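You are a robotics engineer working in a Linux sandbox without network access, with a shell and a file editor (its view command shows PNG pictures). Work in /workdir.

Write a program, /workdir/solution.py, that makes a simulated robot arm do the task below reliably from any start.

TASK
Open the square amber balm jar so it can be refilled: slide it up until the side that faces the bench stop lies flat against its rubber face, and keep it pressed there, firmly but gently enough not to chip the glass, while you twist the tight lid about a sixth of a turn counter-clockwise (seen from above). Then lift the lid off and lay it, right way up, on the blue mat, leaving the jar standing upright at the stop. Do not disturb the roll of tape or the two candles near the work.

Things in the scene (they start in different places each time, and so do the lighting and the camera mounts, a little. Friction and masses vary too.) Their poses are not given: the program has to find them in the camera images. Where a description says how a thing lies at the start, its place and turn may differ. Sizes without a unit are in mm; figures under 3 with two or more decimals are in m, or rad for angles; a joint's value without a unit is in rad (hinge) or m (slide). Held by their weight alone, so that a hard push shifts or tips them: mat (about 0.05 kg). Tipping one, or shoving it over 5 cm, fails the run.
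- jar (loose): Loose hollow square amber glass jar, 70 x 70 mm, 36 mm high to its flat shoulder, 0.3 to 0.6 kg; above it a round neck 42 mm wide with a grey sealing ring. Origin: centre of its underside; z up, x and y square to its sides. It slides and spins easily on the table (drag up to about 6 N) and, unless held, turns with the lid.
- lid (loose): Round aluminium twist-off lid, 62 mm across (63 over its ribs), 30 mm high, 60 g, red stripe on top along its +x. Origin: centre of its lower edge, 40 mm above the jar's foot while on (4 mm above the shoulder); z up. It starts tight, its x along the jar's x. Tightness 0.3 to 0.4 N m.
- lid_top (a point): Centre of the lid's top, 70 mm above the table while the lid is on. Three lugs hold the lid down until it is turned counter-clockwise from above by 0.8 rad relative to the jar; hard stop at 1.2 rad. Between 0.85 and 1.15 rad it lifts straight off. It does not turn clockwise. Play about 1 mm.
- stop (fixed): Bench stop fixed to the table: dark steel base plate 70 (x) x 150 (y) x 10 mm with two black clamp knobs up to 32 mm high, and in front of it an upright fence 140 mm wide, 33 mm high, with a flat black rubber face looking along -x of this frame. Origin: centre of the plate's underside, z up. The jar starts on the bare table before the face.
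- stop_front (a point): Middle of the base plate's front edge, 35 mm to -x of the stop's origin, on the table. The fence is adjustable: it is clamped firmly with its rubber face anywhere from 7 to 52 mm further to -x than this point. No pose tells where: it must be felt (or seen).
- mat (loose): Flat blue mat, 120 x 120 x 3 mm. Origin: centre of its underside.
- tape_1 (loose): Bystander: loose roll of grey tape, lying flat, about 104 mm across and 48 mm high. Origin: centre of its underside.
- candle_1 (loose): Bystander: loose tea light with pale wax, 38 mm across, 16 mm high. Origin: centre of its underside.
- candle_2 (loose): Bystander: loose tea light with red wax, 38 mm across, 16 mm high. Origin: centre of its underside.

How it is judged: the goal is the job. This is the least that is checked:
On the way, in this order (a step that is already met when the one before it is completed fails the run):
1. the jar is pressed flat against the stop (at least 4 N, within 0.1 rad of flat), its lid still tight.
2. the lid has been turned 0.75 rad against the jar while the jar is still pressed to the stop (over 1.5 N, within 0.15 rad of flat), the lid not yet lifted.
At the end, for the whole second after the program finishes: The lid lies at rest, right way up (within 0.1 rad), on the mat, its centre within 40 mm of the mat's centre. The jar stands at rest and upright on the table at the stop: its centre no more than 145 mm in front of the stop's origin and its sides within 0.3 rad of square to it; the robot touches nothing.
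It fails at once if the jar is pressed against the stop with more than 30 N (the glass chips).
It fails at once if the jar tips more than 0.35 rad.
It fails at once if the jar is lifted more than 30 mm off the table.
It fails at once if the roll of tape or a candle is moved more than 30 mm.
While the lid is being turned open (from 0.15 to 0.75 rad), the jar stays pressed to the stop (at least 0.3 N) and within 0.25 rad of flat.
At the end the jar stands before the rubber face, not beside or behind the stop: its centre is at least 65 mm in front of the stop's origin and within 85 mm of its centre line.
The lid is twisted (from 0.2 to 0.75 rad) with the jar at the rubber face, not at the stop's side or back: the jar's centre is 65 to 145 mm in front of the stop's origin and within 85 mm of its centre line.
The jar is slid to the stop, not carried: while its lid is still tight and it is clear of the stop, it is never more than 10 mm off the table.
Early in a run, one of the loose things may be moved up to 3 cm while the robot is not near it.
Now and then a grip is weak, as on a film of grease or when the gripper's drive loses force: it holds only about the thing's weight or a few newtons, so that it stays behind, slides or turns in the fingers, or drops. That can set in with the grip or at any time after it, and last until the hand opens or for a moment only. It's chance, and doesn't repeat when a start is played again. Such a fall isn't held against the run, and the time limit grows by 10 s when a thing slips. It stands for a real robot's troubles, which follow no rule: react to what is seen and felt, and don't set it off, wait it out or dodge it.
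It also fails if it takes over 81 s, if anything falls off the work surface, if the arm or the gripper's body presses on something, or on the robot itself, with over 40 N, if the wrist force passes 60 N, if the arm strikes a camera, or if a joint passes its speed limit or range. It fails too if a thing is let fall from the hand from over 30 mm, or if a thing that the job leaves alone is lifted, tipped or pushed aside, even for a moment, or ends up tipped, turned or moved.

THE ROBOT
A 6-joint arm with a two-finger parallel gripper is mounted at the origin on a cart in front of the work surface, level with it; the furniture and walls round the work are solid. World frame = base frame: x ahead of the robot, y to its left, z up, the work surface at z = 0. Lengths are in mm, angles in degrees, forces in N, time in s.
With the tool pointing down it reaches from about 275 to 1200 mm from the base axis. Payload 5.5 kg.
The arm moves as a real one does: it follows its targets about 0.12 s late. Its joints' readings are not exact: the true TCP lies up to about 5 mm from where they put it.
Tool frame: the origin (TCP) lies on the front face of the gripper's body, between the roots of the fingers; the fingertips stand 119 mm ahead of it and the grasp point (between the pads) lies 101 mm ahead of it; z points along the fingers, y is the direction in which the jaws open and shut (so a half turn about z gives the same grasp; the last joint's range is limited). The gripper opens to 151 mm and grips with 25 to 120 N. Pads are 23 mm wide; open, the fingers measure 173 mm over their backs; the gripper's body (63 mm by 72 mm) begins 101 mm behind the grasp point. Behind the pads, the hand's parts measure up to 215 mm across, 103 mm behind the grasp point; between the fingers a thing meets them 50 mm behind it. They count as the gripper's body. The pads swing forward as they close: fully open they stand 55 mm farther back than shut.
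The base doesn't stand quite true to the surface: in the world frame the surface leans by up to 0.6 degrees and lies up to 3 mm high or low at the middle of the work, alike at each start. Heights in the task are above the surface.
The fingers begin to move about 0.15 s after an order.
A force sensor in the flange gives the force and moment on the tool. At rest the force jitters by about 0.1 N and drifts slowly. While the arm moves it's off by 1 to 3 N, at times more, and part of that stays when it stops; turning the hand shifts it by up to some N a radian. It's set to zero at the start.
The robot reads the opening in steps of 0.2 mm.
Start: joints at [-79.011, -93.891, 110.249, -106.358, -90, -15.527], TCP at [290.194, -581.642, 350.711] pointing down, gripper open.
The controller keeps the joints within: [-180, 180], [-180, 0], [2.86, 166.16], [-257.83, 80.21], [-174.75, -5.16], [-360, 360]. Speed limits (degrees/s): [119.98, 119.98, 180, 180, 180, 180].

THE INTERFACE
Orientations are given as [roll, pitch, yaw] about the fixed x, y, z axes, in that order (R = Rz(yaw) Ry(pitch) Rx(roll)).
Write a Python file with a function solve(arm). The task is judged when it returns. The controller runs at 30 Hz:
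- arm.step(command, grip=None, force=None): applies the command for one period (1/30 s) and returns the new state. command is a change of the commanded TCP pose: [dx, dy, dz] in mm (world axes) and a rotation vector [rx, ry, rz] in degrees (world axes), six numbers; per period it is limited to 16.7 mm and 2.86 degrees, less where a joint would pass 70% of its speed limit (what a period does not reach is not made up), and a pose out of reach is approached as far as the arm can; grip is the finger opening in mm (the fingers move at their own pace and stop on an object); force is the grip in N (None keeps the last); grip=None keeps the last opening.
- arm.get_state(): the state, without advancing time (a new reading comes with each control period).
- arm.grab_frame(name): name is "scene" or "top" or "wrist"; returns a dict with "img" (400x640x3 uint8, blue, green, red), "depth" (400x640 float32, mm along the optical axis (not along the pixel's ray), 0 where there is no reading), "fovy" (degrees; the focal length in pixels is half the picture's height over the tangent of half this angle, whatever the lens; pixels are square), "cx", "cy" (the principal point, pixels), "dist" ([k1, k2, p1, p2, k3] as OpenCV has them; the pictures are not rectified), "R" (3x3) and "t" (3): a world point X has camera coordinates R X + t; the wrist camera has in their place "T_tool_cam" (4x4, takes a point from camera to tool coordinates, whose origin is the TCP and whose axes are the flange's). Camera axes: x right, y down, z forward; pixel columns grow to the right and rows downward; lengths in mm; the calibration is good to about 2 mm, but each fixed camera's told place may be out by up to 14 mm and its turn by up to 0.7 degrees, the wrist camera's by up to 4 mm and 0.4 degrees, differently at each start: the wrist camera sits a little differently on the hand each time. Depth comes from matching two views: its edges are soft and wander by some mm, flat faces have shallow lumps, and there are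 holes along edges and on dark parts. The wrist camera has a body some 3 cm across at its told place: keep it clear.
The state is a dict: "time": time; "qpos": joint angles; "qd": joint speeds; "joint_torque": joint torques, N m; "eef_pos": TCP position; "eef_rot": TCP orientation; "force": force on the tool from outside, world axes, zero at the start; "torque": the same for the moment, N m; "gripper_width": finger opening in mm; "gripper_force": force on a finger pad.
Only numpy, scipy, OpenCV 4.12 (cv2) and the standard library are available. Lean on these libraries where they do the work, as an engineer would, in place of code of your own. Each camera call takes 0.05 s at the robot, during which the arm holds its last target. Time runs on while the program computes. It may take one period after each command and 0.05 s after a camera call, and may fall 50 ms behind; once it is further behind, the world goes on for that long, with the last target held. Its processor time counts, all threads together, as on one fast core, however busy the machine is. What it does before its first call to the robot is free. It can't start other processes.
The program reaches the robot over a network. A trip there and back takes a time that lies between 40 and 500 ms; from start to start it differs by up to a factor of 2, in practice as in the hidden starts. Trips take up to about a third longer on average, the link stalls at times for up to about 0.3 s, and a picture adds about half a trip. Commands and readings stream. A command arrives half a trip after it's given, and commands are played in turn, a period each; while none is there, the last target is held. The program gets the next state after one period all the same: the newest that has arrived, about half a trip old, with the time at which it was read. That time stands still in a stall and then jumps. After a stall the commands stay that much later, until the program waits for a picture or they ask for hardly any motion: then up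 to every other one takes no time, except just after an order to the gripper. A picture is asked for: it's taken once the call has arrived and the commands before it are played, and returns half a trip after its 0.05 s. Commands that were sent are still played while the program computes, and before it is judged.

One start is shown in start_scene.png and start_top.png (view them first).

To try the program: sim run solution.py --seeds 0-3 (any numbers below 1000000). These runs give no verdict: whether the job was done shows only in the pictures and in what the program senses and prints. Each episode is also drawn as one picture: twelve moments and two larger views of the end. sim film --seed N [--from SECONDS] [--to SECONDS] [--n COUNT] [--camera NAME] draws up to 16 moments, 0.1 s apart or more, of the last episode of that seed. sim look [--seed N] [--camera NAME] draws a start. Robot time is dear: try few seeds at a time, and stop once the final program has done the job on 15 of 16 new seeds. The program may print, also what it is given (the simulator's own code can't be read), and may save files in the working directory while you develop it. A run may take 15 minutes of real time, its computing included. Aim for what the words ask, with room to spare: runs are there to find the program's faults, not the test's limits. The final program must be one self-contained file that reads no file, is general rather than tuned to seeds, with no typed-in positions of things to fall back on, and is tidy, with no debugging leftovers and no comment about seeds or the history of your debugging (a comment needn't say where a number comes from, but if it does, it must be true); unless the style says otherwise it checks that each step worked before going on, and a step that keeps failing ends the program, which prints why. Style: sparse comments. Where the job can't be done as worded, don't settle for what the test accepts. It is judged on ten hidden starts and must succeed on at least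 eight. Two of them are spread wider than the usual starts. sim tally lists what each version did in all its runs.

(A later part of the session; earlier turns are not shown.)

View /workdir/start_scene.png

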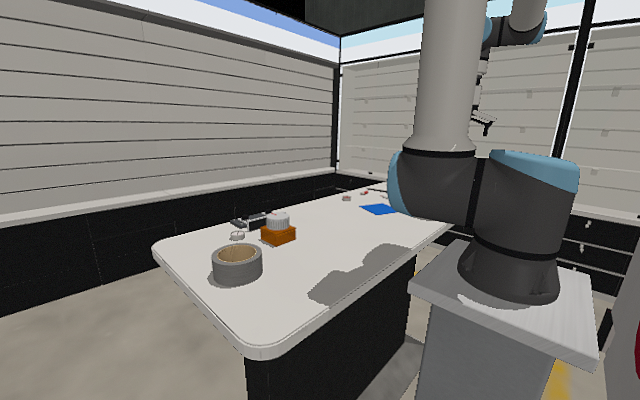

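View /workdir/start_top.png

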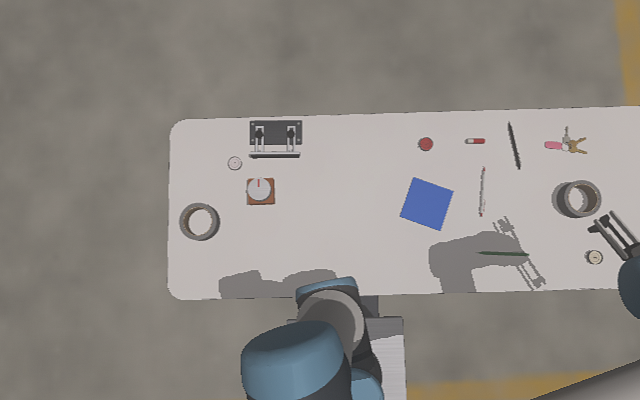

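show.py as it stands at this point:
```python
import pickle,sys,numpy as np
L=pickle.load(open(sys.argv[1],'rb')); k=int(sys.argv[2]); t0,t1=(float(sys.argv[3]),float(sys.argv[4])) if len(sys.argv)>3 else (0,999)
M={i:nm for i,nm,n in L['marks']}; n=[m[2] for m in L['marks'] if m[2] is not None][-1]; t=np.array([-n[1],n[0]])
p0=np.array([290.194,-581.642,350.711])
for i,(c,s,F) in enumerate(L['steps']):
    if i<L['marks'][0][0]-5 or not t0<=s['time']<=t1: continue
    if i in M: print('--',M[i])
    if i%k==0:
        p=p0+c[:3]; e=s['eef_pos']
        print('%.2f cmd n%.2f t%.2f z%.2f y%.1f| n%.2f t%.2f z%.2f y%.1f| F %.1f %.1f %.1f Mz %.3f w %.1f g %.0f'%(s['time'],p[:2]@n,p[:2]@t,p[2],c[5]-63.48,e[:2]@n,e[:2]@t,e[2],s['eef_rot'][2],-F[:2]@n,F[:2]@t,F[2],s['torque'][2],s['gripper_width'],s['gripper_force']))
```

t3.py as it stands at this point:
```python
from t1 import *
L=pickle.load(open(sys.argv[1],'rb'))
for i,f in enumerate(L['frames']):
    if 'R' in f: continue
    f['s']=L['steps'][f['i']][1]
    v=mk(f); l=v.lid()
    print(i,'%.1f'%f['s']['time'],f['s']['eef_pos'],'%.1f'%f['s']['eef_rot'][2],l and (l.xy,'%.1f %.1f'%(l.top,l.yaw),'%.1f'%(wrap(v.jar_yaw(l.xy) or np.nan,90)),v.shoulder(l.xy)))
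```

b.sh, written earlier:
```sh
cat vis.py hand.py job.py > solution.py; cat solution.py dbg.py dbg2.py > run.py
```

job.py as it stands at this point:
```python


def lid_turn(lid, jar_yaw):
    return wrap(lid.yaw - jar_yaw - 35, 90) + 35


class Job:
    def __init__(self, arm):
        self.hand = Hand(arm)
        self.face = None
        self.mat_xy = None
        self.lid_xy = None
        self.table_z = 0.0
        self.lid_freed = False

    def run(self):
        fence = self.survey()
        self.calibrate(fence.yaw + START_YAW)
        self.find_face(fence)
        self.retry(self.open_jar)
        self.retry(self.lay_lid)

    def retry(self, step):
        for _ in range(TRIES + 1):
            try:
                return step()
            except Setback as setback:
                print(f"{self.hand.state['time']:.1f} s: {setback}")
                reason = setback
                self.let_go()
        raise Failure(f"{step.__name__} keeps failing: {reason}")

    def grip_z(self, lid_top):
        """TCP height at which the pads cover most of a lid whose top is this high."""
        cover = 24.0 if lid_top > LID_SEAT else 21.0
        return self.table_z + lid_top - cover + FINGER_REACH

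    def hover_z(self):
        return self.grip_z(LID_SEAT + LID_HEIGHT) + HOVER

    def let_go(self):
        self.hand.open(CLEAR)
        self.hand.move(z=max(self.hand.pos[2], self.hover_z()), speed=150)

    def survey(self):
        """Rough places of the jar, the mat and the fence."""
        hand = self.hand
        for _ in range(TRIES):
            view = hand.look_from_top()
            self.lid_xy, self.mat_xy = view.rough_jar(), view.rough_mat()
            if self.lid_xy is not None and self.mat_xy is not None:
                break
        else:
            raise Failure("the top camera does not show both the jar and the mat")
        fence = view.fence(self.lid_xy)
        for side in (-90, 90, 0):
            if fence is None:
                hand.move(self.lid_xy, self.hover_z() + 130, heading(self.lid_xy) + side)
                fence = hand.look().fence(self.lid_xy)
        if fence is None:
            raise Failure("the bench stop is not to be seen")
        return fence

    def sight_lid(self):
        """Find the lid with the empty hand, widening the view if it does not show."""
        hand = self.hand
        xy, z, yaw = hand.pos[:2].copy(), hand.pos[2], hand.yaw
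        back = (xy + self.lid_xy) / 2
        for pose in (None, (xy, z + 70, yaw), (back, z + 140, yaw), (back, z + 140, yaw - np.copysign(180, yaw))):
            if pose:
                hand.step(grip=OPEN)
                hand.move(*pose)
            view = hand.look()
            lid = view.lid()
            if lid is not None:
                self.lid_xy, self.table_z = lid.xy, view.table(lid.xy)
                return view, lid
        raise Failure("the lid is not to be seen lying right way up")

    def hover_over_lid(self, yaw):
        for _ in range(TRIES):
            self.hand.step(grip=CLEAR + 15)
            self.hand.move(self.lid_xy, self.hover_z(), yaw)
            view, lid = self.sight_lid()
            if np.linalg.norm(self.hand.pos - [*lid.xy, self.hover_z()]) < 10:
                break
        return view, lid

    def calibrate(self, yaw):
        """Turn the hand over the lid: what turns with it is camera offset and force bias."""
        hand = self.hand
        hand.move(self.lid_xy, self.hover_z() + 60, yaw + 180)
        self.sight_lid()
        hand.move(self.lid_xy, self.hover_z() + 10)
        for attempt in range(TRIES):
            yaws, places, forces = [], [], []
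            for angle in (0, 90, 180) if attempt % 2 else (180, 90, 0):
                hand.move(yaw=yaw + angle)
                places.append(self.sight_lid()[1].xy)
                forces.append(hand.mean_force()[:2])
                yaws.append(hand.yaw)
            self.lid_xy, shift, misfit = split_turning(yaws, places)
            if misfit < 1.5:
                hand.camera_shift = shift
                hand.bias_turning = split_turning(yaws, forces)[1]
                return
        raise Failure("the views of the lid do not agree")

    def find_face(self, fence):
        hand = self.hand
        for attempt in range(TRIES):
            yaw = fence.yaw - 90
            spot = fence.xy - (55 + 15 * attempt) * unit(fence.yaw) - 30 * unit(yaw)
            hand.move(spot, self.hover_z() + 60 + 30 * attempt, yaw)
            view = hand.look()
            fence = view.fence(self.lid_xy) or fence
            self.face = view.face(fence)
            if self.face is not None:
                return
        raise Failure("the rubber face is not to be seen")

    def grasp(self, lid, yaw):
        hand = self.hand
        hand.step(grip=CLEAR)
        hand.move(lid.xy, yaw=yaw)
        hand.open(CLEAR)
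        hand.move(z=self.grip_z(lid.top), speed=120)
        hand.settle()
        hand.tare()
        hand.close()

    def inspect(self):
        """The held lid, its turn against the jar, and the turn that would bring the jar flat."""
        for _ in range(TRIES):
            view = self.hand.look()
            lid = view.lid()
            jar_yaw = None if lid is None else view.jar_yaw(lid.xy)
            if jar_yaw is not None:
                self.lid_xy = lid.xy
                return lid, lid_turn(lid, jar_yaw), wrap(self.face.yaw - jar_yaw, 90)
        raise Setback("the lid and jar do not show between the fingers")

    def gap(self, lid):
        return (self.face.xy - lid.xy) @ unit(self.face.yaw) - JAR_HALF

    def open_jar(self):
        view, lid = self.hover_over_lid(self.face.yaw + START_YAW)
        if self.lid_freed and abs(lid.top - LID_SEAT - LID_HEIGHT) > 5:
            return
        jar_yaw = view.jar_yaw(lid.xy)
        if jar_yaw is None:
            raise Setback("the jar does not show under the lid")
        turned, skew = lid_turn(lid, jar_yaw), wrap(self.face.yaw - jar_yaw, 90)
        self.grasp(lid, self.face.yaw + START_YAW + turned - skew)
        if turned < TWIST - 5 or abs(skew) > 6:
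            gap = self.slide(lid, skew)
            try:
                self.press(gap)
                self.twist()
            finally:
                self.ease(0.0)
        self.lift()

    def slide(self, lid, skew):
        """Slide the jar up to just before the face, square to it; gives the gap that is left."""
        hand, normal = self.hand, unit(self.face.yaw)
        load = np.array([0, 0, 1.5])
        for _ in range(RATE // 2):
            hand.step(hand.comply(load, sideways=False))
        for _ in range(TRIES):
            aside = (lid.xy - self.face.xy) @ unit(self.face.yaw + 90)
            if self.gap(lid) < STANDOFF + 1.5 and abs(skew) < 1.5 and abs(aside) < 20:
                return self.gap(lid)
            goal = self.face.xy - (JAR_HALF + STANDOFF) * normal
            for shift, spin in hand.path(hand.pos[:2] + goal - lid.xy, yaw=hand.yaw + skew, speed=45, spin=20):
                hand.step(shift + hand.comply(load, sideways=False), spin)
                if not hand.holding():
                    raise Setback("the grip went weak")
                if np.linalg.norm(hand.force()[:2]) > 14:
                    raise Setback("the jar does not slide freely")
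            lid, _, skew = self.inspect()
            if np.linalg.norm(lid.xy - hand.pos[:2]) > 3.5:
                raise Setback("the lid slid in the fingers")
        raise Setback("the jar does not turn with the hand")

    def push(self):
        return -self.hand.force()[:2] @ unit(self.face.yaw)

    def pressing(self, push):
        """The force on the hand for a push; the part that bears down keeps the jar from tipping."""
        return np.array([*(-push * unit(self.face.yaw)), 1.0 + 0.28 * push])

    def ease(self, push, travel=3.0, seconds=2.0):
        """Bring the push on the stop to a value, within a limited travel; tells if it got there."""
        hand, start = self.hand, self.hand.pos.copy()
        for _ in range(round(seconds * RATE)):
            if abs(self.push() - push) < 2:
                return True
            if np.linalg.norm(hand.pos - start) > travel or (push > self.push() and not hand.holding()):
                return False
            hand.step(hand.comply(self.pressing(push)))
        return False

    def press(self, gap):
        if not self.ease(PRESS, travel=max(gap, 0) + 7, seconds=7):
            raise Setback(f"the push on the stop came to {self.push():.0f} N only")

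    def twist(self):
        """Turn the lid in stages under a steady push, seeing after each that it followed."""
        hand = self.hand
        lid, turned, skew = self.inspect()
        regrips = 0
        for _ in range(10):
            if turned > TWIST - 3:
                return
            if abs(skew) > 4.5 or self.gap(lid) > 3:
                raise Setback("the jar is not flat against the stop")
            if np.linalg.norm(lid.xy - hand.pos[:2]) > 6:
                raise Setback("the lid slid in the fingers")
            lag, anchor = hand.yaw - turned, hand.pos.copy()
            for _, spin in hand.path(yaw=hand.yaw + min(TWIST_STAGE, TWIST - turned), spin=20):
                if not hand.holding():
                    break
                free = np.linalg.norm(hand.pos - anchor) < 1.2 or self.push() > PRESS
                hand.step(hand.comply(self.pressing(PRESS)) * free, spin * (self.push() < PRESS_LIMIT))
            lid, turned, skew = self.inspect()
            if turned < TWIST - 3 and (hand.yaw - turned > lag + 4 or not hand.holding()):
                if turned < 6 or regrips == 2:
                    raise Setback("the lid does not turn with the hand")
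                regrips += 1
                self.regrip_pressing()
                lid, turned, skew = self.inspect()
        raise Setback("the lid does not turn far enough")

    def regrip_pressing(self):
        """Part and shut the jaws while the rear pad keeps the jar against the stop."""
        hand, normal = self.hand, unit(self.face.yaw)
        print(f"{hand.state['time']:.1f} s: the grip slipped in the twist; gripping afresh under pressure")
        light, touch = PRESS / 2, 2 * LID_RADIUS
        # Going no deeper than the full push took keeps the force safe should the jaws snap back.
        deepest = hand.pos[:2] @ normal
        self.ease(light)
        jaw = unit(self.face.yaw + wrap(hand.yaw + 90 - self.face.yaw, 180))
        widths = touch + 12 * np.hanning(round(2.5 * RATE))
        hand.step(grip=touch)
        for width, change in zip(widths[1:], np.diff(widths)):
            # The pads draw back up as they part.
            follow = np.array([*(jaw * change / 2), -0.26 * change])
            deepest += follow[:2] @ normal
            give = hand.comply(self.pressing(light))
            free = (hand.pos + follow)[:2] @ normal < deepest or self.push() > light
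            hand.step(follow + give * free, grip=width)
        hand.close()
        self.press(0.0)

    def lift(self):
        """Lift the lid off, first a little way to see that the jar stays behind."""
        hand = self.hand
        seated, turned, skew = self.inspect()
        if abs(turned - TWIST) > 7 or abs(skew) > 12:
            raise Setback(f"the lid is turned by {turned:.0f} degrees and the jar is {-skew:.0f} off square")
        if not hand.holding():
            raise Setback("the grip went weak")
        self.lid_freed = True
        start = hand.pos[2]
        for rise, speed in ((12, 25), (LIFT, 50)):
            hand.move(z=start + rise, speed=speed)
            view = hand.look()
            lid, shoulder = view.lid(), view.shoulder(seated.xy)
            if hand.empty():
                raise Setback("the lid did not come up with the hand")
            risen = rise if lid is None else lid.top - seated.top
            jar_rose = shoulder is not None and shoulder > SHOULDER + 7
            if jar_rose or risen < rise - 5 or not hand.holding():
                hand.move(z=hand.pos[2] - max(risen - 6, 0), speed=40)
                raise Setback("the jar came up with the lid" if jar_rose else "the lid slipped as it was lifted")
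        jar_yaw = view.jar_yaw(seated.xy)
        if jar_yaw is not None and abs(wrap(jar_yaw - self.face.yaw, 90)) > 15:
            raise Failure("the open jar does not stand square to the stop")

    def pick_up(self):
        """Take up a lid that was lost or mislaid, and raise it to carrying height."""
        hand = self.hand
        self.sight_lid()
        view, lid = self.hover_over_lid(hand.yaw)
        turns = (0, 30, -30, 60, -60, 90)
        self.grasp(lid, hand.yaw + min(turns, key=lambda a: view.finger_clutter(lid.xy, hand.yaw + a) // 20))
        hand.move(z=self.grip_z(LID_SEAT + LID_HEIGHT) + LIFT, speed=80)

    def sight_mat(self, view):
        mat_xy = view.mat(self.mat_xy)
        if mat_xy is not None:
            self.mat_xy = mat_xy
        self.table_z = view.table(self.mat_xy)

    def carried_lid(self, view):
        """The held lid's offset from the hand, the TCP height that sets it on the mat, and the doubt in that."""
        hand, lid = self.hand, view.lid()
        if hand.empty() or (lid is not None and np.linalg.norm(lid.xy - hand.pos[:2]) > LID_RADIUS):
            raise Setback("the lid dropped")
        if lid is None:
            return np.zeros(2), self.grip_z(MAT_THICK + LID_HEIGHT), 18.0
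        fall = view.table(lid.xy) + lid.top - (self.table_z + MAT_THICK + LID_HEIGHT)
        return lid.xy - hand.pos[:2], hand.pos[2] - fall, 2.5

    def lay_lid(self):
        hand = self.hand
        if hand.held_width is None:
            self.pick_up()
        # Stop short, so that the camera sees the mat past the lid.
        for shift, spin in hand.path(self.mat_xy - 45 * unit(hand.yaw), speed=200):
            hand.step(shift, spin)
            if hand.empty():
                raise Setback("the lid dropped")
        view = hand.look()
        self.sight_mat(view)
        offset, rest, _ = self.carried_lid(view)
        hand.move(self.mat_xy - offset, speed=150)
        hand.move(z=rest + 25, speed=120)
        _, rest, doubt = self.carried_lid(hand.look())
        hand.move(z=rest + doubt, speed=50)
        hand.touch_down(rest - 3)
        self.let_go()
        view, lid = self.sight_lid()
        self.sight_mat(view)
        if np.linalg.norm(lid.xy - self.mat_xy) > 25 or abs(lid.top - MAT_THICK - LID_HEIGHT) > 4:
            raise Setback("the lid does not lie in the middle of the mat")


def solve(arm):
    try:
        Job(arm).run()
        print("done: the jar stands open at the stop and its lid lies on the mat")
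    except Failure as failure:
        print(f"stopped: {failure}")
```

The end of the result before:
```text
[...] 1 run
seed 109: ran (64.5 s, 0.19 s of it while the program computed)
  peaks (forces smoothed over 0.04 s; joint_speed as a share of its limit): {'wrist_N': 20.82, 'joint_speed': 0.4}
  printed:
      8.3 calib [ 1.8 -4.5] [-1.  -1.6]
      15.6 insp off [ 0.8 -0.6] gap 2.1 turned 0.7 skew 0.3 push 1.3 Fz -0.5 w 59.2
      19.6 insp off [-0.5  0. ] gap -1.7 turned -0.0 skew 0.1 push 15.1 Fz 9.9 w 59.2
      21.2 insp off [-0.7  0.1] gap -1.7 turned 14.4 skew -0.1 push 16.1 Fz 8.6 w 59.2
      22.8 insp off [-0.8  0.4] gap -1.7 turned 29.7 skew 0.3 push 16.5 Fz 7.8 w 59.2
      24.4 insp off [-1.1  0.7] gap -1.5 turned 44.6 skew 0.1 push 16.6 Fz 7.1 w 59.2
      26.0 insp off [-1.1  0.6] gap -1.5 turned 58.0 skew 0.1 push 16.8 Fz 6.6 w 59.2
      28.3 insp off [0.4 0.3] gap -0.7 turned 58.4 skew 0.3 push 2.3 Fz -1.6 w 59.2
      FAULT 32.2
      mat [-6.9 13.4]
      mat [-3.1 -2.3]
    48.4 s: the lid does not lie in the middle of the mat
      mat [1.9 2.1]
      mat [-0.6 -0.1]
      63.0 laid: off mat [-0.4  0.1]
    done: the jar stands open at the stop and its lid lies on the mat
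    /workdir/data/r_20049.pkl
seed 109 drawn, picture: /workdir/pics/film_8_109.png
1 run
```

```bash
cd /workdir; python3 show.py data/r_32178.pkl 3 22.5 28;  python3 show.py data/r_20049.pkl 10 32 50; python3 t3.py data/r_20049.pkl | tail -14
```

View /workdir/pics/film_8_109.png

```text
22.57 cmd n490.31 t276.74 z157.49 y-111.0| n489.01 t276.84 z156.79 y-113.2| F 16.2 1.3 8.9 Mz -0.257 w 59.5 g 76
22.68 cmd n490.32 t276.75 z157.50 y-109.1| n489.02 t276.86 z156.80 y-112.0| F 16.2 1.0 8.8 Mz -0.252 w 59.5 g 76
22.77 cmd n490.33 t276.77 z157.52 y-107.1| n489.01 t276.88 z156.80 y-110.5| F 16.4 1.6 8.3 Mz -0.263 w 59.5 g 75
22.88 cmd n490.34 t276.79 z157.54 y-105.2| n489.02 t276.91 z156.81 y-108.6| F 16.4 1.4 8.5 Mz -0.262 w 59.5 g 75
22.98 cmd n490.35 t276.81 z157.55 y-103.2| n489.02 t276.93 z156.82 y-106.5| F 16.2 1.3 8.3 Mz -0.265 w 59.5 g 75
-- inspect
23.08 cmd n490.36 t276.83 z157.56 y-101.9| n489.25 t276.94 z156.90 y-104.6| F 10.2 0.8 2.7 Mz -0.147 w 62.1 g 6
23.18 cmd n490.36 t276.83 z157.56 y-101.9| n489.20 t277.04 z156.87 y-102.8| F 11.8 3.4 2.6 Mz -0.223 w 62.1 g 8
23.28 cmd n490.36 t276.83 z157.56 y-101.9| n489.12 t277.05 z156.82 y-102.1| F 12.9 3.8 4.2 Mz -0.265 w 62.1 g 9
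23.38 cmd n490.36 t276.83 z157.56 y-101.9| n489.10 t277.05 z156.81 y-102.0| F 13.6 3.8 4.2 Mz -0.267 w 62.1 g 9
-- ease
23.62 cmd n490.33 t276.85 z157.57 y-101.9| n489.10 t277.06 z156.82 y-101.9| F 13.6 3.4 4.3 Mz -0.271 w 62.1 g 9
23.73 cmd n490.25 t276.90 z157.57 y-101.9| n489.09 t277.06 z156.81 y-101.9| F 13.9 3.4 4.4 Mz -0.271 w 62.1 g 9
23.82 cmd n490.17 t276.95 z157.58 y-101.9| n489.06 t277.08 z156.82 y-101.9| F 13.2 3.1 4.1 Mz -0.254 w 62.1 g 9
23.93 cmd n490.10 t277.00 z157.58 y-101.9| n489.01 t277.10 z156.83 y-101.9| F 13.1 3.1 3.4 Mz -0.251 w 62.1 g 8
24.02 cmd n490.04 t277.05 z157.58 y-101.9| n488.97 t277.13 z156.84 y-101.9| F 12.4 2.8 2.7 Mz -0.238 w 62.1 g 8
24.12 cmd n489.98 t277.08 z157.57 y-101.9| n488.92 t277.15 z156.85 y-101.9| F 12.1 2.2 2.6 Mz -0.231 w 62.1 g 8
24.23 cmd n489.93 t277.12 z157.57 y-101.9| n488.88 t277.18 z156.85 y-101.9| F 11.5 2.0 2.4 Mz -0.221 w 62.1 g 8
24.32 cmd n489.89 t277.15 z157.56 y-101.9| n488.85 t277.20 z156.85 y-101.9| F 11.1 1.8 2.0 Mz -0.212 w 62.1 g 8
24.43 cmd n489.85 t277.17 z157.55 y-101.9| n488.82 t277.21 z156.85 y-101.9| F 10.9 1.2 1.9 Mz -0.215 w 62.1 g 8
24.52 cmd n489.82 t277.19 z157.54 y-101.9| n488.80 t277.23 z156.85 y-101.9| F 10.6 1.2 1.7 Mz -0.204 w 62.1 g 8
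24.62 cmd n489.84 t277.20 z157.51 y-101.9| n488.78 t277.24 z156.84 y-101.9| F 10.1 0.8 1.4 Mz -0.203 w 62.1 g 8
24.73 cmd n490.04 t277.21 z157.39 y-101.9| n488.78 t277.25 z156.84 y-101.9| F 10.1 1.1 1.6 Mz -0.202 w 62.1 g 8
24.82 cmd n490.40 t277.20 z157.17 y-101.9| n488.85 t277.26 z156.78 y-101.9| F 11.5 0.7 3.0 Mz -0.214 w 62.1 g 8
24.93 cmd n490.89 t277.20 z156.90 y-101.9| n489.06 t277.31 z156.66 y-101.9| F 13.0 1.8 5.3 Mz -0.218 w 62.1 g 9
25.02 cmd n491.45 t277.22 z156.57 y-101.9| n489.29 t277.42 z156.43 y-101.9| F 15.7 3.3 7.7 Mz -0.239 w 62.1 g 11
25.12 cmd n492.04 t277.26 z156.22 y-101.9| n489.58 t277.57 z156.06 y-101.9| F 19.3 4.3 10.7 Mz -0.269 w 62.1 g 13
25.23 cmd n492.59 t277.32 z155.89 y-101.9| n489.92 t277.69 z155.67 y-101.9| F 23.1 5.9 14.2 Mz -0.283 w 62.1 g 15
25.32 cmd n493.28 t277.34 z155.51 y-101.9| n491.39 t277.47 z155.66 y-101.9| F 5.9 2.0 0.1 Mz -0.083 w 67.1 g 3
25.42 cmd n493.98 t277.35 z155.14 y-101.9| n492.03 t277.46 z155.35 y-101.9| F 6.7 2.1 -0.4 Mz -0.067 w 68.6 g 3
25.52 cmd n494.57 t277.37 z154.83 y-101.9| n492.82 t277.46 z154.95 y-101.9| F 6.0 2.6 -0.3 Mz -0.071 w 70.1 g 3
25.62 cmd n495.01 t277.38 z154.60 y-101.9| n493.48 t277.46 z154.61 y-101.9| F 5.9 1.8 -0.2 Mz -0.066 w 71.6 g 3
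25.73 cmd n495.28 t277.40 z154.47 y-101.9| n494.03 t277.47 z154.33 y-101.9| F 5.4 2.0 -0.4 Mz -0.049 w 72.7 g 3
25.82 cmd n495.36 t277.43 z154.43 y-101.9| n494.43 t277.48 z154.14 y-101.9| F 5.4 1.7 -0.3 Mz -0.046 w 73.3 g 3
25.93 cmd n495.25 t277.46 z154.49 y-101.9| n494.65 t277.50 z154.03 y-101.9| F 5.4 1.7 -0.3 Mz -0.047 w 74.0 g 3
26.02 cmd n494.96 t277.50 z154.65 y-101.9| n494.68 t277.54 z154.03 y-101.9| F 5.2 1.7 -0.4 Mz -0.059 w 74.0 g 2
26.12 cmd n494.51 t277.55 z154.88 y-101.9| n494.51 t277.58 z154.12 y-101.9| F 5.4 1.6 -0.6 Mz -0.050 w 73.8 g 2
26.23 cmd n493.93 t277.60 z155.19 y-101.9| n494.19 t277.60 z154.30 y-101.9| F 5.1 1.6 -0.8 Mz -0.049 w 73.1 g 2
26.32 cmd n493.27 t277.65 z155.54 y-101.9| n493.71 t277.64 z154.56 y-101.9| F 4.9 1.7 -0.5 Mz -0.036 w 72.0 g 2
26.43 cmd n492.57 t277.70 z155.91 y-101.9| n493.10 t277.70 z154.87 y-101.9| F 4.9 1.7 -0.8 Mz -0.045 w 70.7 g 3
26.52 cmd n491.87 t277.76 z156.27 y-101.9| n492.42 t277.75 z155.21 y-101.9| F 5.3 1.9 -0.6 Mz -0.053 w 69.4 g 3
26.62 cmd n491.22 t277.82 z156.61 y-101.9| n491.71 t277.81 z155.57 y-101.9| F 5.4 2.2 -0.4 Mz -0.045 w 67.9 g 3
26.73 cmd n490.68 t277.87 z156.90 y-101.9| n491.01 t277.87 z155.91 y-101.9| F 5.6 1.8 -0.6 Mz -0.052 w 66.4 g 3
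26.82 cmd n490.27 t277.91 z157.11 y-101.9| n490.37 t277.92 z156.21 y-101.9| F 5.9 1.7 -0.3 Mz -0.053 w 65.1 g 3
26.93 cmd n490.02 t277.95 z157.24 y-101.9| n489.83 t277.97 z156.46 y-101.9| F 6.3 1.4 0.2 Mz -0.054 w 63.8 g 3
27.02 cmd n489.95 t277.98 z157.27 y-101.9| n489.42 t278.02 z156.61 y-101.9| F 7.3 1.6 0.6 Mz -0.049 w 62.9 g 4
27.12 cmd n489.95 t277.98 z157.27 y-101.9| n489.22 t278.04 z156.69 y-101.9| F 7.3 1.3 0.9 Mz -0.065 w 62.5 g 6
27.22 cmd n489.95 t277.98 z157.27 y-101.9| n489.19 t278.06 z156.74 y-101.9| F 6.9 1.3 0.3 Mz -0.065 w 62.3 g 9
27.32 cmd n489.95 t277.98 z157.27 y-101.9| n488.96 t278.08 z156.71 y-101.9| F 12.1 1.0 5.9 Mz -0.182 w 59.9 g 73
27.43 cmd n489.95 t277.98 z157.27 y-101.9| n488.95 t278.08 z156.72 y-101.9| F 11.8 1.2 5.5 Mz -0.178 w 59.9 g 73
-- ease
27.52 cmd n490.00 t277.99 z157.27 y-101.9| n488.95 t278.08 z156.71 y-101.9| F 11.9 1.0 5.3 Mz -0.182 w 59.9 g 73
27.62 cmd n490.09 t278.01 z157.27 y-101.9| n488.97 t278.08 z156.71 y-101.9| F 11.8 1.0 5.8 Mz -0.184 w 59.9 g 73
27.73 cmd n490.16 t278.03 z157.27 y-101.9| n489.00 t278.09 z156.70 y-101.9| F 12.3 1.0 6.3 Mz -0.188 w 59.9 g 73
27.82 cmd n490.23 t278.04 z157.28 y-101.9| n489.04 t278.10 z156.69 y-101.9| F 13.4 0.5 7.2 Mz -0.197 w 59.9 g 74
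27.93 cmd n490.28 t278.05 z157.29 y-101.9| n489.07 t278.11 z156.68 y-101.9| F 13.9 0.7 7.6 Mz -0.202 w 59.9 g 74
32.27 cmd n446.43 t176.47 z200.94 y-66.3| n461.25 t149.74 z200.91 y-66.3| F -0.4 -0.2 -1.0 Mz -0.026 w 59.2 g 75
32.61 cmd n414.60 t234.59 z200.94 y-66.3| n429.50 t207.84 z200.95 y-66.3| F 1.6 -1.2 -1.0 Mz -0.026 w 63.6 g 0
32.94 cmd n382.78 t292.71 z200.94 y-66.3| n397.68 t265.93 z200.95 y-66.3| F -0.6 -0.3 -0.6 Mz -0.000 w 63.6 g 0
33.27 cmd n350.96 t350.82 z200.94 y-66.3| n365.87 t324.01 z200.96 y-66.3| F -0.2 0.6 -0.3 Mz -0.016 w 63.6 g 0
33.61 cmd n319.15 t408.91 z200.94 y-66.3| n334.06 t382.11 z200.98 y-66.3| F 0.3 -0.2 -0.6 Mz -0.025 w 63.6 g 0
33.94 cmd n299.02 t445.66 z200.94 y-66.3| n305.23 t434.55 z200.98 y-66.3| F 0.3 0.9 -0.6 Mz -0.024 w 63.6 g 0
34.27 cmd n298.45 t446.71 z200.94 y-66.3| n298.49 t446.60 z200.92 y-66.3| F -0.2 0.3 -0.5 Mz -0.008 w 63.6 g 0
34.73 cmd n310.82 t423.09 z200.94 y-66.3| n302.89 t438.24 z200.94 y-66.3| F 0.2 1.7 -0.7 Mz 0.022 w 63.6 g 0
35.06 cmd n312.38 t420.11 z193.84 y-66.3| n312.33 t420.40 z200.22 y-66.3| F 0.1 0.1 -0.1 Mz 0.001 w 63.6 g 0
35.39 cmd n312.38 t420.11 z158.81 y-66.3| n312.49 t420.19 z174.82 y-66.3| F 1.4 0.4 -0.5 Mz 0.001 w 63.6 g 0
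35.73 cmd n312.38 t420.11 z151.72 y-66.3| n312.26 t420.02 z152.32 y-66.3| F 0.2 0.5 -0.5 Mz 0.004 w 63.6 g 0
36.17 cmd n312.38 t420.11 z145.61 y-66.3| n312.46 t420.17 z150.71 y-66.3| F 0.1 0.4 0.5 Mz 0.008 w 63.6 g 0
36.51 cmd n312.38 t420.11 z144.72 y-66.3| n312.35 t420.10 z144.76 y-66.3| F 0.3 0.2 0.1 Mz -0.002 w 63.6 g 0
36.84 cmd n312.38 t420.11 z144.12 y-66.3| n312.39 t420.12 z144.55 y-66.3| F -0.1 0.1 0.2 Mz 0.005 w 63.6 g 0
37.17 cmd n312.38 t420.11 z143.12 y-66.3| n312.38 t420.11 z143.60 y-66.3| F -0.0 -0.3 -0.2 Mz -0.014 w 63.6 g 0
37.51 cmd n312.38 t420.11 z142.12 y-66.3| n312.38 t420.11 z142.58 y-66.3| F 0.0 -0.1 0.2 Mz -0.018 w 63.6 g 0
37.84 cmd n312.38 t420.11 z141.12 y-66.3| n312.38 t420.11 z141.58 y-66.3| F 0.2 0.2 0.3 Mz -0.007 w 63.6 g 0
38.17 cmd n312.38 t420.11 z140.12 y-66.3| n312.38 t420.12 z140.58 y-66.3| F 0.4 0.2 -0.1 Mz -0.004 w 63.6 g 0
38.51 cmd n312.38 t420.11 z139.12 y-66.3| n312.38 t420.11 z139.58 y-66.3| F 0.4 0.1 -0.1 Mz -0.001 w 63.6 g 0
38.84 cmd n312.38 t420.11 z138.12 y-66.3| n312.38 t420.12 z138.58 y-66.3| F -0.1 0.2 -0.1 Mz 0.003 w 63.6 g 0
39.17 cmd n312.38 t420.11 z137.12 y-66.3| n312.38 t420.11 z137.58 y-66.3| F 0.4 0.2 -0.1 Mz 0.001 w 63.6 g 0
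39.51 cmd n312.38 t420.11 z136.12 y-66.3| n312.38 t420.11 z136.58 y-66.3| F 0.0 0.1 -0.4 Mz 0.000 w 63.6 g 0
39.84 cmd n312.38 t420.11 z135.12 y-66.3| n312.38 t420.12 z135.58 y-66.3| F 0.1 0.1 -0.2 Mz -0.001 w 63.6 g 0
40.17 cmd n312.38 t420.11 z134.12 y-66.3| n312.38 t420.11 z134.58 y-66.3| F -0.1 0.3 -0.0 Mz 0.012 w 63.6 g 0
40.51 cmd n312.38 t420.11 z133.12 y-66.3| n312.38 t420.11 z133.58 y-66.3| F -0.2 0.2 -0.2 Mz 0.005 w 63.6 g 0
40.84 cmd n312.38 t420.11 z132.12 y-66.3| n312.38 t420.11 z132.58 y-66.3| F -0.2 -0.1 -0.5 Mz -0.001 w 63.6 g 0
41.17 cmd n312.38 t420.11 z131.12 y-66.3| n312.38 t420.11 z131.58 y-66.3| F -0.1 -0.1 -0.2 Mz -0.007 w 63.6 g 0
41.31 cmd n312.38 t420.11 z130.12 y-66.3| n312.38 t420.11 z131.18 y-66.3| F 0.2 -0.2 0.0 Mz 0.000 w 63.6 g 0
41.84 cmd n312.38 t420.11 z129.12 y-66.3| n312.38 t420.12 z130.21 y-66.3| F -0.0 -0.0 -0.2 Mz -0.007 w 63.6 g 0
42.17 cmd n312.38 t420.11 z128.12 y-66.3| n312.38 t420.12 z129.23 y-66.3| F 0.5 -0.5 0.1 Mz -0.003 w 63.6 g 0
42.51 cmd n312.38 t420.11 z127.12 y-66.3| n312.38 t420.11 z128.20 y-66.3| F -0.0 -0.3 0.2 Mz -0.004 w 63.6 g 0
42.84 cmd n312.38 t420.11 z126.12 y-66.3| n312.38 t420.11 z127.20 y-66.3| F -0.4 -0.0 0.0 Mz 0.010 w 63.6 g 0
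43.17 cmd n312.38 t420.11 z125.12 y-66.3| n312.38 t420.11 z126.20 y-66.3| F 0.2 0.2 -0.2 Mz 0.005 w 63.6 g 0
43.51 cmd n312.38 t420.11 z124.12 y-66.3| n312.39 t420.11 z125.21 y-66.3| F 0.1 0.2 -0.1 Mz -0.001 w 63.6 g 0
-- let_go
43.84 cmd n312.38 t420.11 z123.62 y-66.3| n312.38 t420.11 z124.20 y-66.3| F 0.1 -0.0 -0.0 Mz -0.001 w 63.6 g 0
44.17 cmd n312.38 t420.11 z123.62 y-66.3| n312.38 t420.11 z123.62 y-66.3| F 0.1 -0.3 0.0 Mz -0.003 w 77.9 g 0
44.51 cmd n312.38 t420.11 z130.98 y-66.3| n312.38 t420.11 z123.61 y-66.3| F 0.2 -0.1 -0.3 Mz -0.007 w 85.9 g 0
44.84 cmd n312.38 t420.11 z174.51 y-66.3| n312.24 t420.00 z129.73 y-66.3| F 0.5 0.8 -1.2 Mz -0.006 w 85.9 g 0
45.17 cmd n312.38 t420.11 z212.64 y-66.3| n312.46 t420.17 z170.27 y-66.3| F 0.1 -0.4 -0.7 Mz -0.005 w 85.9 g 0
45.51 cmd n312.38 t420.11 z215.72 y-66.3| n312.57 t420.26 z210.12 y-66.3| F 0.2 -0.1 -0.3 Mz 0.003 w 85.9 g 0
45.97 cmd n312.38 t420.11 z215.72 y-66.3| n312.38 t420.11 z215.72 y-66.3| F -0.4 -0.2 -0.8 Mz -0.007 w 85.9 g 0
46.30 cmd n312.38 t420.11 z277.89 y-66.3| n312.08 t419.88 z237.23 y-66.3| F 0.1 0.7 -4.3 Mz -0.001 w 107.0 g 0
46.63 cmd n312.38 t420.11 z285.72 y-66.3| n312.58 t420.26 z285.37 y-66.3| F 0.2 -0.1 -0.8 Mz 0.006 w 150.6 g 0
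47.08 cmd n313.33 t418.38 z286.42 y-66.3| n312.39 t420.08 z285.73 y-66.3| F -0.3 0.2 -1.0 Mz 0.007 w 150.8 g 0
47.42 cmd n346.72 t357.78 z311.01 y-66.3| n326.26 t394.99 z295.75 y-66.3| F 1.6 2.6 -1.3 Mz 0.002 w 150.8 g 0
47.75 cmd n396.14 t268.08 z347.41 y-66.3| n375.47 t306.87 z331.84 y-66.3| F -0.6 0.4 -1.3 Mz 0.016 w 150.8 g 0
48.08 cmd n407.42 t247.61 z355.72 y-66.3| n406.05 t250.53 z354.69 y-66.3| F -0.5 -0.7 0.2 Mz 0.014 w 150.8 g 0
-- let_go
48.53 cmd n407.42 t247.61 z355.72 y-66.3| n407.42 t247.61 z355.72 y-66.3| F -0.1 0.3 -0.5 Mz 0.006 w 150.8 g 0
48.87 cmd n407.42 t247.61 z355.72 y-66.3| n407.42 t247.61 z355.71 y-66.3| F -0.1 0.1 -0.6 Mz 0.009 w 120.2 g 0
49.20 cmd n407.42 t247.61 z355.72 y-66.3| n407.41 t247.61 z355.71 y-66.3| F -0.1 0.6 -0.7 Mz 0.006 w 85.9 g 0
-- pick_up
49.65 cmd n407.50 t247.42 z355.30 y-66.3| n407.41 t247.62 z355.72 y-66.3| F -0.1 0.1 -0.5 Mz 0.009 w 85.9 g 0
49.98 cmd n419.69 t218.80 z295.36 y-66.3| n412.26 t237.56 z334.89 y-66.3| F 0.4 0.5 1.2 Mz 0.006 w 100.9 g 0
12 26.3 [507.9  24.8 160.1] -66.3 (array([504.8,  21.8]), '70.2 52.2', '-5.8', 35.96552966077202)
13 28.7 [506.7  24.4 160.7] -66.3 (array([504. ,  21.2]), '70.8 52.4', '-6.0', 35.77131528673297)
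14 29.9 [506.9  24.4 172.8] -66.3 (array([504.2,  21.4]), '82.9 52.3', '-6.0', 35.903605979109344)
15 31.4 [507.   24.4 200.9] -66.3 (array([504.5,  21.3]), '111.1 52.3', '-6.0', 35.895473722911234)
16 34.4 [341.4 414.8 200.9] -66.3 None
17 36.0 [352.7 386.9 151.7] -66.3 None
18 46.0 [352.7 386.9 215.7] -66.3 None
19 46.9 [352.7 386.9 285.7] -66.3 None
20 48.4 [430.1 205.8 355.7] -66.3 (array([447.9, 128.1]), '30.1 39.2', 'nan', None)
21 49.5 [430.  205.8 355.7] -66.3 (array([448.5, 132.6]), '30.1 38.8', 'nan', None)
22 50.9 [451.8 136.1 214.9] -66.3 (array([448. , 130.6]), '30.0 38.3', 'nan', None)
23 57.3 [331.4 425.8 199.7] -66.3 (array([329.2, 422.6]), '105.1 38.7', 'nan', None)
24 59.0 [350.2 386.5 152.6] -66.3 (array([347.4, 383.4]), '58.1 38.9', 'nan', None)
25 63.0 [350.3 386.6 215.8] -66.3 (array([347.1, 383.3]), '33.0 38.4', 'nan', None)
```

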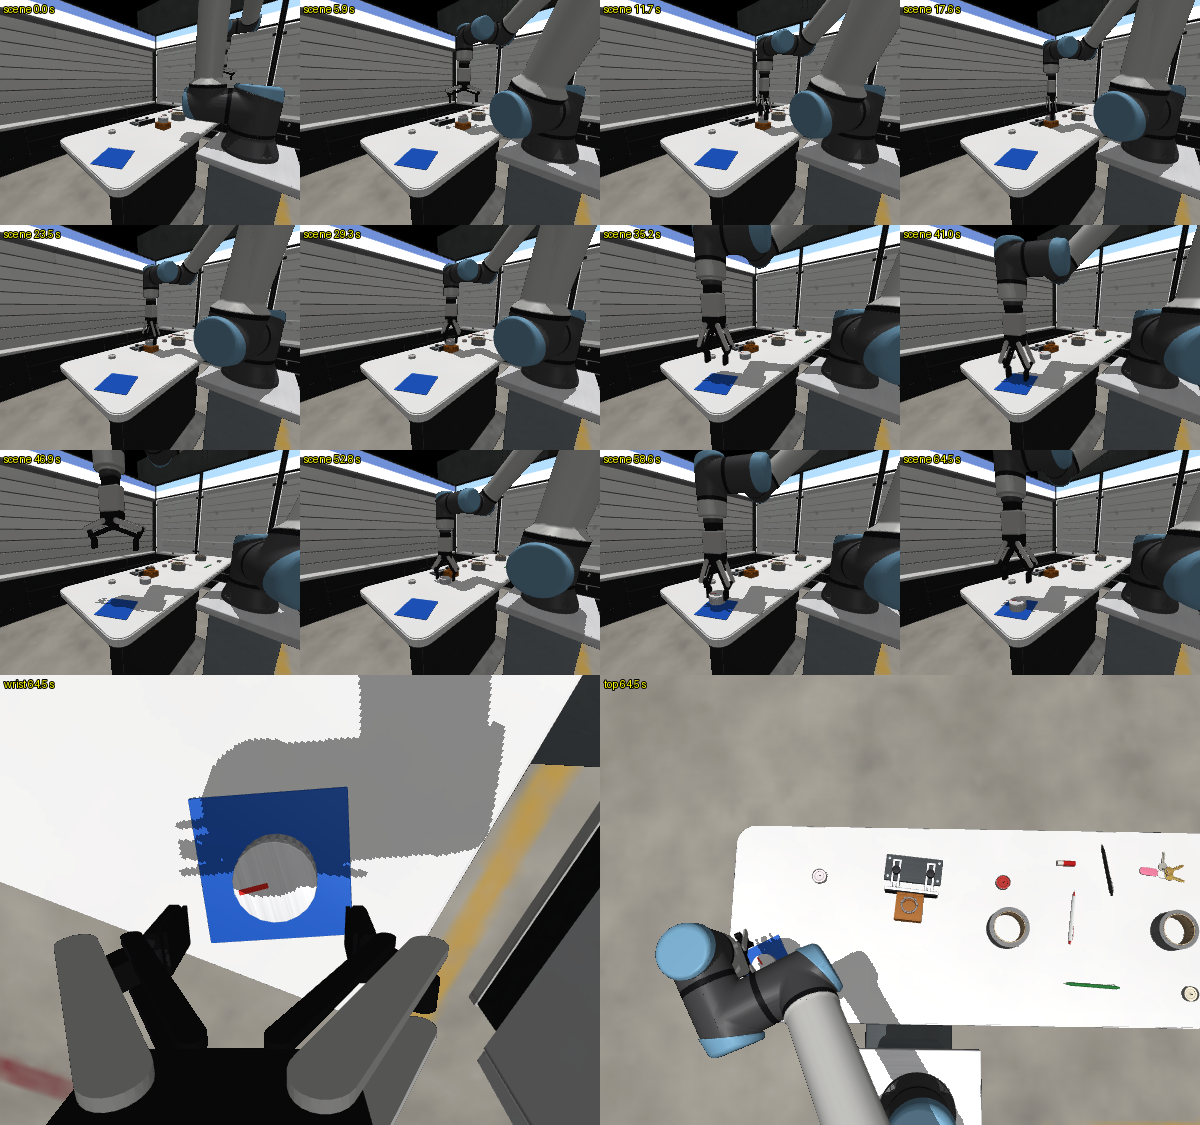

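```bash
cd /workdir; python3 - <<'E'
s=open('job.py').read()
s=s.replace('''        back = (xy + self.lid_xy) / 2
        for pose in (None, (xy, z + 70, yaw), (back, z + 140, yaw), (back, z + 140, yaw - np.copysign(180, yaw))):
''','''        about = yaw - np.copysign(180, yaw)
        for pose in (None, (xy, z + 70, yaw), (self.lid_xy, z + 140, yaw), (self.lid_xy, z + 140, about)):
''')
s=s.replace('''        if hand.empty() or (lid is not None and np.linalg.norm(lid.xy - hand.pos[:2]) > LID_RADIUS):
            raise Setback("the lid dropped")
        if lid is None:
''','''        jaws = view.within(hand.pos[:2], 22) & (np.abs(hand.pos[2] - FINGER_REACH + 10 - view.points[..., 2]) < 28)
        if hand.empty() or np.count_nonzero(jaws) < 300:
            raise Setback("the lid dropped")
        if lid is None:
''')
s=s.replace('''            hand.step(shift, spin)
            if hand.empty():
''','''            hand.step(shift, spin)
            if hand.holding():
                self.lid_xy = np.array(hand.state["eef_pos"][:2])
            if hand.empty():
''')
open('job.py','w').write(s)
E
sh b.sh; sim run run.py --seeds 200-203
```

```text
seed 200: ran (40.62 s, 0.12 s of it while the program computed)
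  peaks (forces smoothed over 0.04 s; joint_speed as a share of its limit): {'wrist_N': 19.26, 'joint_speed': 0.48}
  printed:
      8.8 calib [1.  1.2] [-0.4 -0.4]
      16.1 insp off [-0.  -0.8] gap 2.9 turned 0.3 skew 0.1 push 1.3 Fz 0.2 w 59.5
      19.6 insp off [-1.3 -0.4] gap -0.5 turned 1.0 skew 0.3 push 14.7 Fz 9.7 w 59.5
      21.2 insp off [-1.3 -0.5] gap -0.8 turned 15.1 skew 0.1 push 15.9 Fz 8.6 w 59.5
      22.9 insp off [-1.5 -0.3] gap -0.6 turned 30.2 skew -0.1 push 16.8 Fz 8.0 w 59.5
      24.5 insp off [-1.5 -0.3] gap -0.6 turned 45.5 skew 0.1 push 16.9 Fz 7.3 w 59.5
      26.0 insp off [-1.1 -0.5] gap -1.0 turned 57.9 skew 0.1 push 16.1 Fz 6.2 w 59.5
      28.5 insp off [-0.1 -0.3] gap 0.1 turned 58.3 skew 0.3 push 2.5 Fz -1.5 w 59.5
      mat [ 6.5 38.3]
      mat [-0.  -4.1]
      39.2 laid: off mat [0.5 4.7]
    done: the jar stands open at the stop and its lid lies on the mat
    /workdir/data/r_12624.pkl
seed 201: ran (41.62 s, 0.13 s of it while the program computed)
  peaks (forces smoothed over 0.04 s; joint_speed as a share of its limit): {'wrist_N': 18.74, 'joint_speed': 0.41}
  printed:
      8.6 calib [ 0.1 -0.1] [-1.4  0.7]
      15.7 insp off [ 0.3 -1. ] gap 2.8 turned -0.4 skew -0.1 push 1.4 Fz 0.3 w 59.2
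      19.7 insp off [-1.  -1.1] gap -1.1 turned -0.0 skew 0.5 push 15.0 Fz 10.2 w 59.2
      21.3 insp off [-0.6 -0.6] gap -1.9 turned 14.6 skew 0.1 push 15.7 Fz 9.5 w 59.2
      22.9 insp off [-0.8 -0.7] gap -1.9 turned 29.8 skew 0.3 push 16.1 Fz 8.2 w 59.2
      24.5 insp off [-1.  -0.2] gap -1.7 turned 44.8 skew 0.3 push 16.6 Fz 7.2 w 59.2
      26.0 insp off [-0.8 -0.5] gap -1.9 turned 58.2 skew 0.3 push 16.7 Fz 6.1 w 59.2
      28.4 insp off [ 0.3 -0.4] gap -0.9 turned 58.0 skew 0.1 push 3.0 Fz -1.5 w 59.2
      mat [ -9.7 -27.2]
      mat [-1.9 -0.3]
      40.2 laid: off mat [ 0.7 -0. ]
    done: the jar stands open at the stop and its lid lies on the mat
    /workdir/data/r_28452.pkl
seed 202: ran (41.14 s, 0.12 s of it while the program computed)
  peaks (forces smoothed over 0.04 s; joint_speed as a share of its limit): {'wrist_N': 19.12, 'joint_speed': 0.41}
  printed:
      8.6 calib [-3.1  0.9] [-1.9  0.4]
      16.0 insp off [ 0.3 -1. ] gap 2.8 turned -0.2 skew -0.4 push 1.1 Fz -0.7 w 59.2
      19.6 insp off [-0.9 -0.8] gap -0.8 turned 0.3 skew 0.1 push 14.9 Fz 9.5 w 59.2
      21.2 insp off [-0.8 -0.5] gap -1.2 turned 15.7 skew 0.2 push 16.3 Fz 8.5 w 59.2
      22.9 insp off [-1.1 -0.4] gap -1.1 turned 29.7 skew -0.4 push 16.5 Fz 7.6 w 59.2
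      24.5 insp off [-1.3 -0.3] gap -0.9 turned 45.2 skew 0.1 push 16.8 Fz 7.0 w 59.2
      26.0 insp off [-0.7 -0.2] gap -1.5 turned 57.8 skew 0.3 push 16.3 Fz 6.0 w 59.2
      28.4 insp off [ 0.7 -0. ] gap -0.9 turned 58.2 skew 0.3 push 2.1 Fz -1.3 w 59.2
      mat [-22.3  19.4]
      mat [-0.6 -0.6]
      39.8 laid: off mat [1.1 0.9]
    done: the jar stands open at the stop and its lid lies on the mat
    /workdir/data/r_20453.pkl
seed 203: ran (40.33 s, 0.12 s of it while the program computed)
  peaks (forces smoothed over 0.04 s; joint_speed as a share of its limit): {'wrist_N': 18.98, 'joint_speed': 0.4}
  printed:
      8.6 calib [-1.2 -0.6] [ 0.4 -2.7]
      15.8 insp off [ 0.4 -0.3] gap 2.6 turned -0.7 skew -0.4 push 1.2 Fz -0.9 w 59.7
      19.0 insp off [-0.8  0.1] gap 0.1 turned 0.0 skew 0.2 push 15.3 Fz 9.8 w 59.7
      20.6 insp off [-0.7  0.3] gap -0.3 turned 15.1 skew 0.4 push 15.8 Fz 8.5 w 59.7
      22.2 insp off [-0.7  0.3] gap -0.5 turned 30.1 skew 0.2 push 16.4 Fz 8.0 w 59.7
      23.9 insp off [-1.   0.8] gap -0.1 turned 46.4 skew 0.4 push 17.0 Fz 7.2 w 59.7
      25.3 insp off [-0.9  0.8] gap -0.2 turned 56.9 skew 0.2 push 16.7 Fz 7.2 w 59.7
      27.7 insp off [0.6 0.4] gap 0.4 turned 56.8 skew 0.2 push 2.5 Fz -1.6 w 59.7
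      mat [ 26.4 -21.8]
      mat [-0.1  0.4]
      39.0 laid: off mat [-0.6 -0.7]
    done: the jar stands open at the stop and its lid lies on the mat
    /workdir/data/r_52878.pkl
seed 200 drawn, picture: /workdir/pics/film_12_200.png
seed 201 drawn, picture: /workdir/pics/film_12_201.png
seed 202 drawn, picture: /workdir/pics/film_12_202.png
seed 203 drawn, picture: /workdir/pics/film_12_203.png
4 run
```

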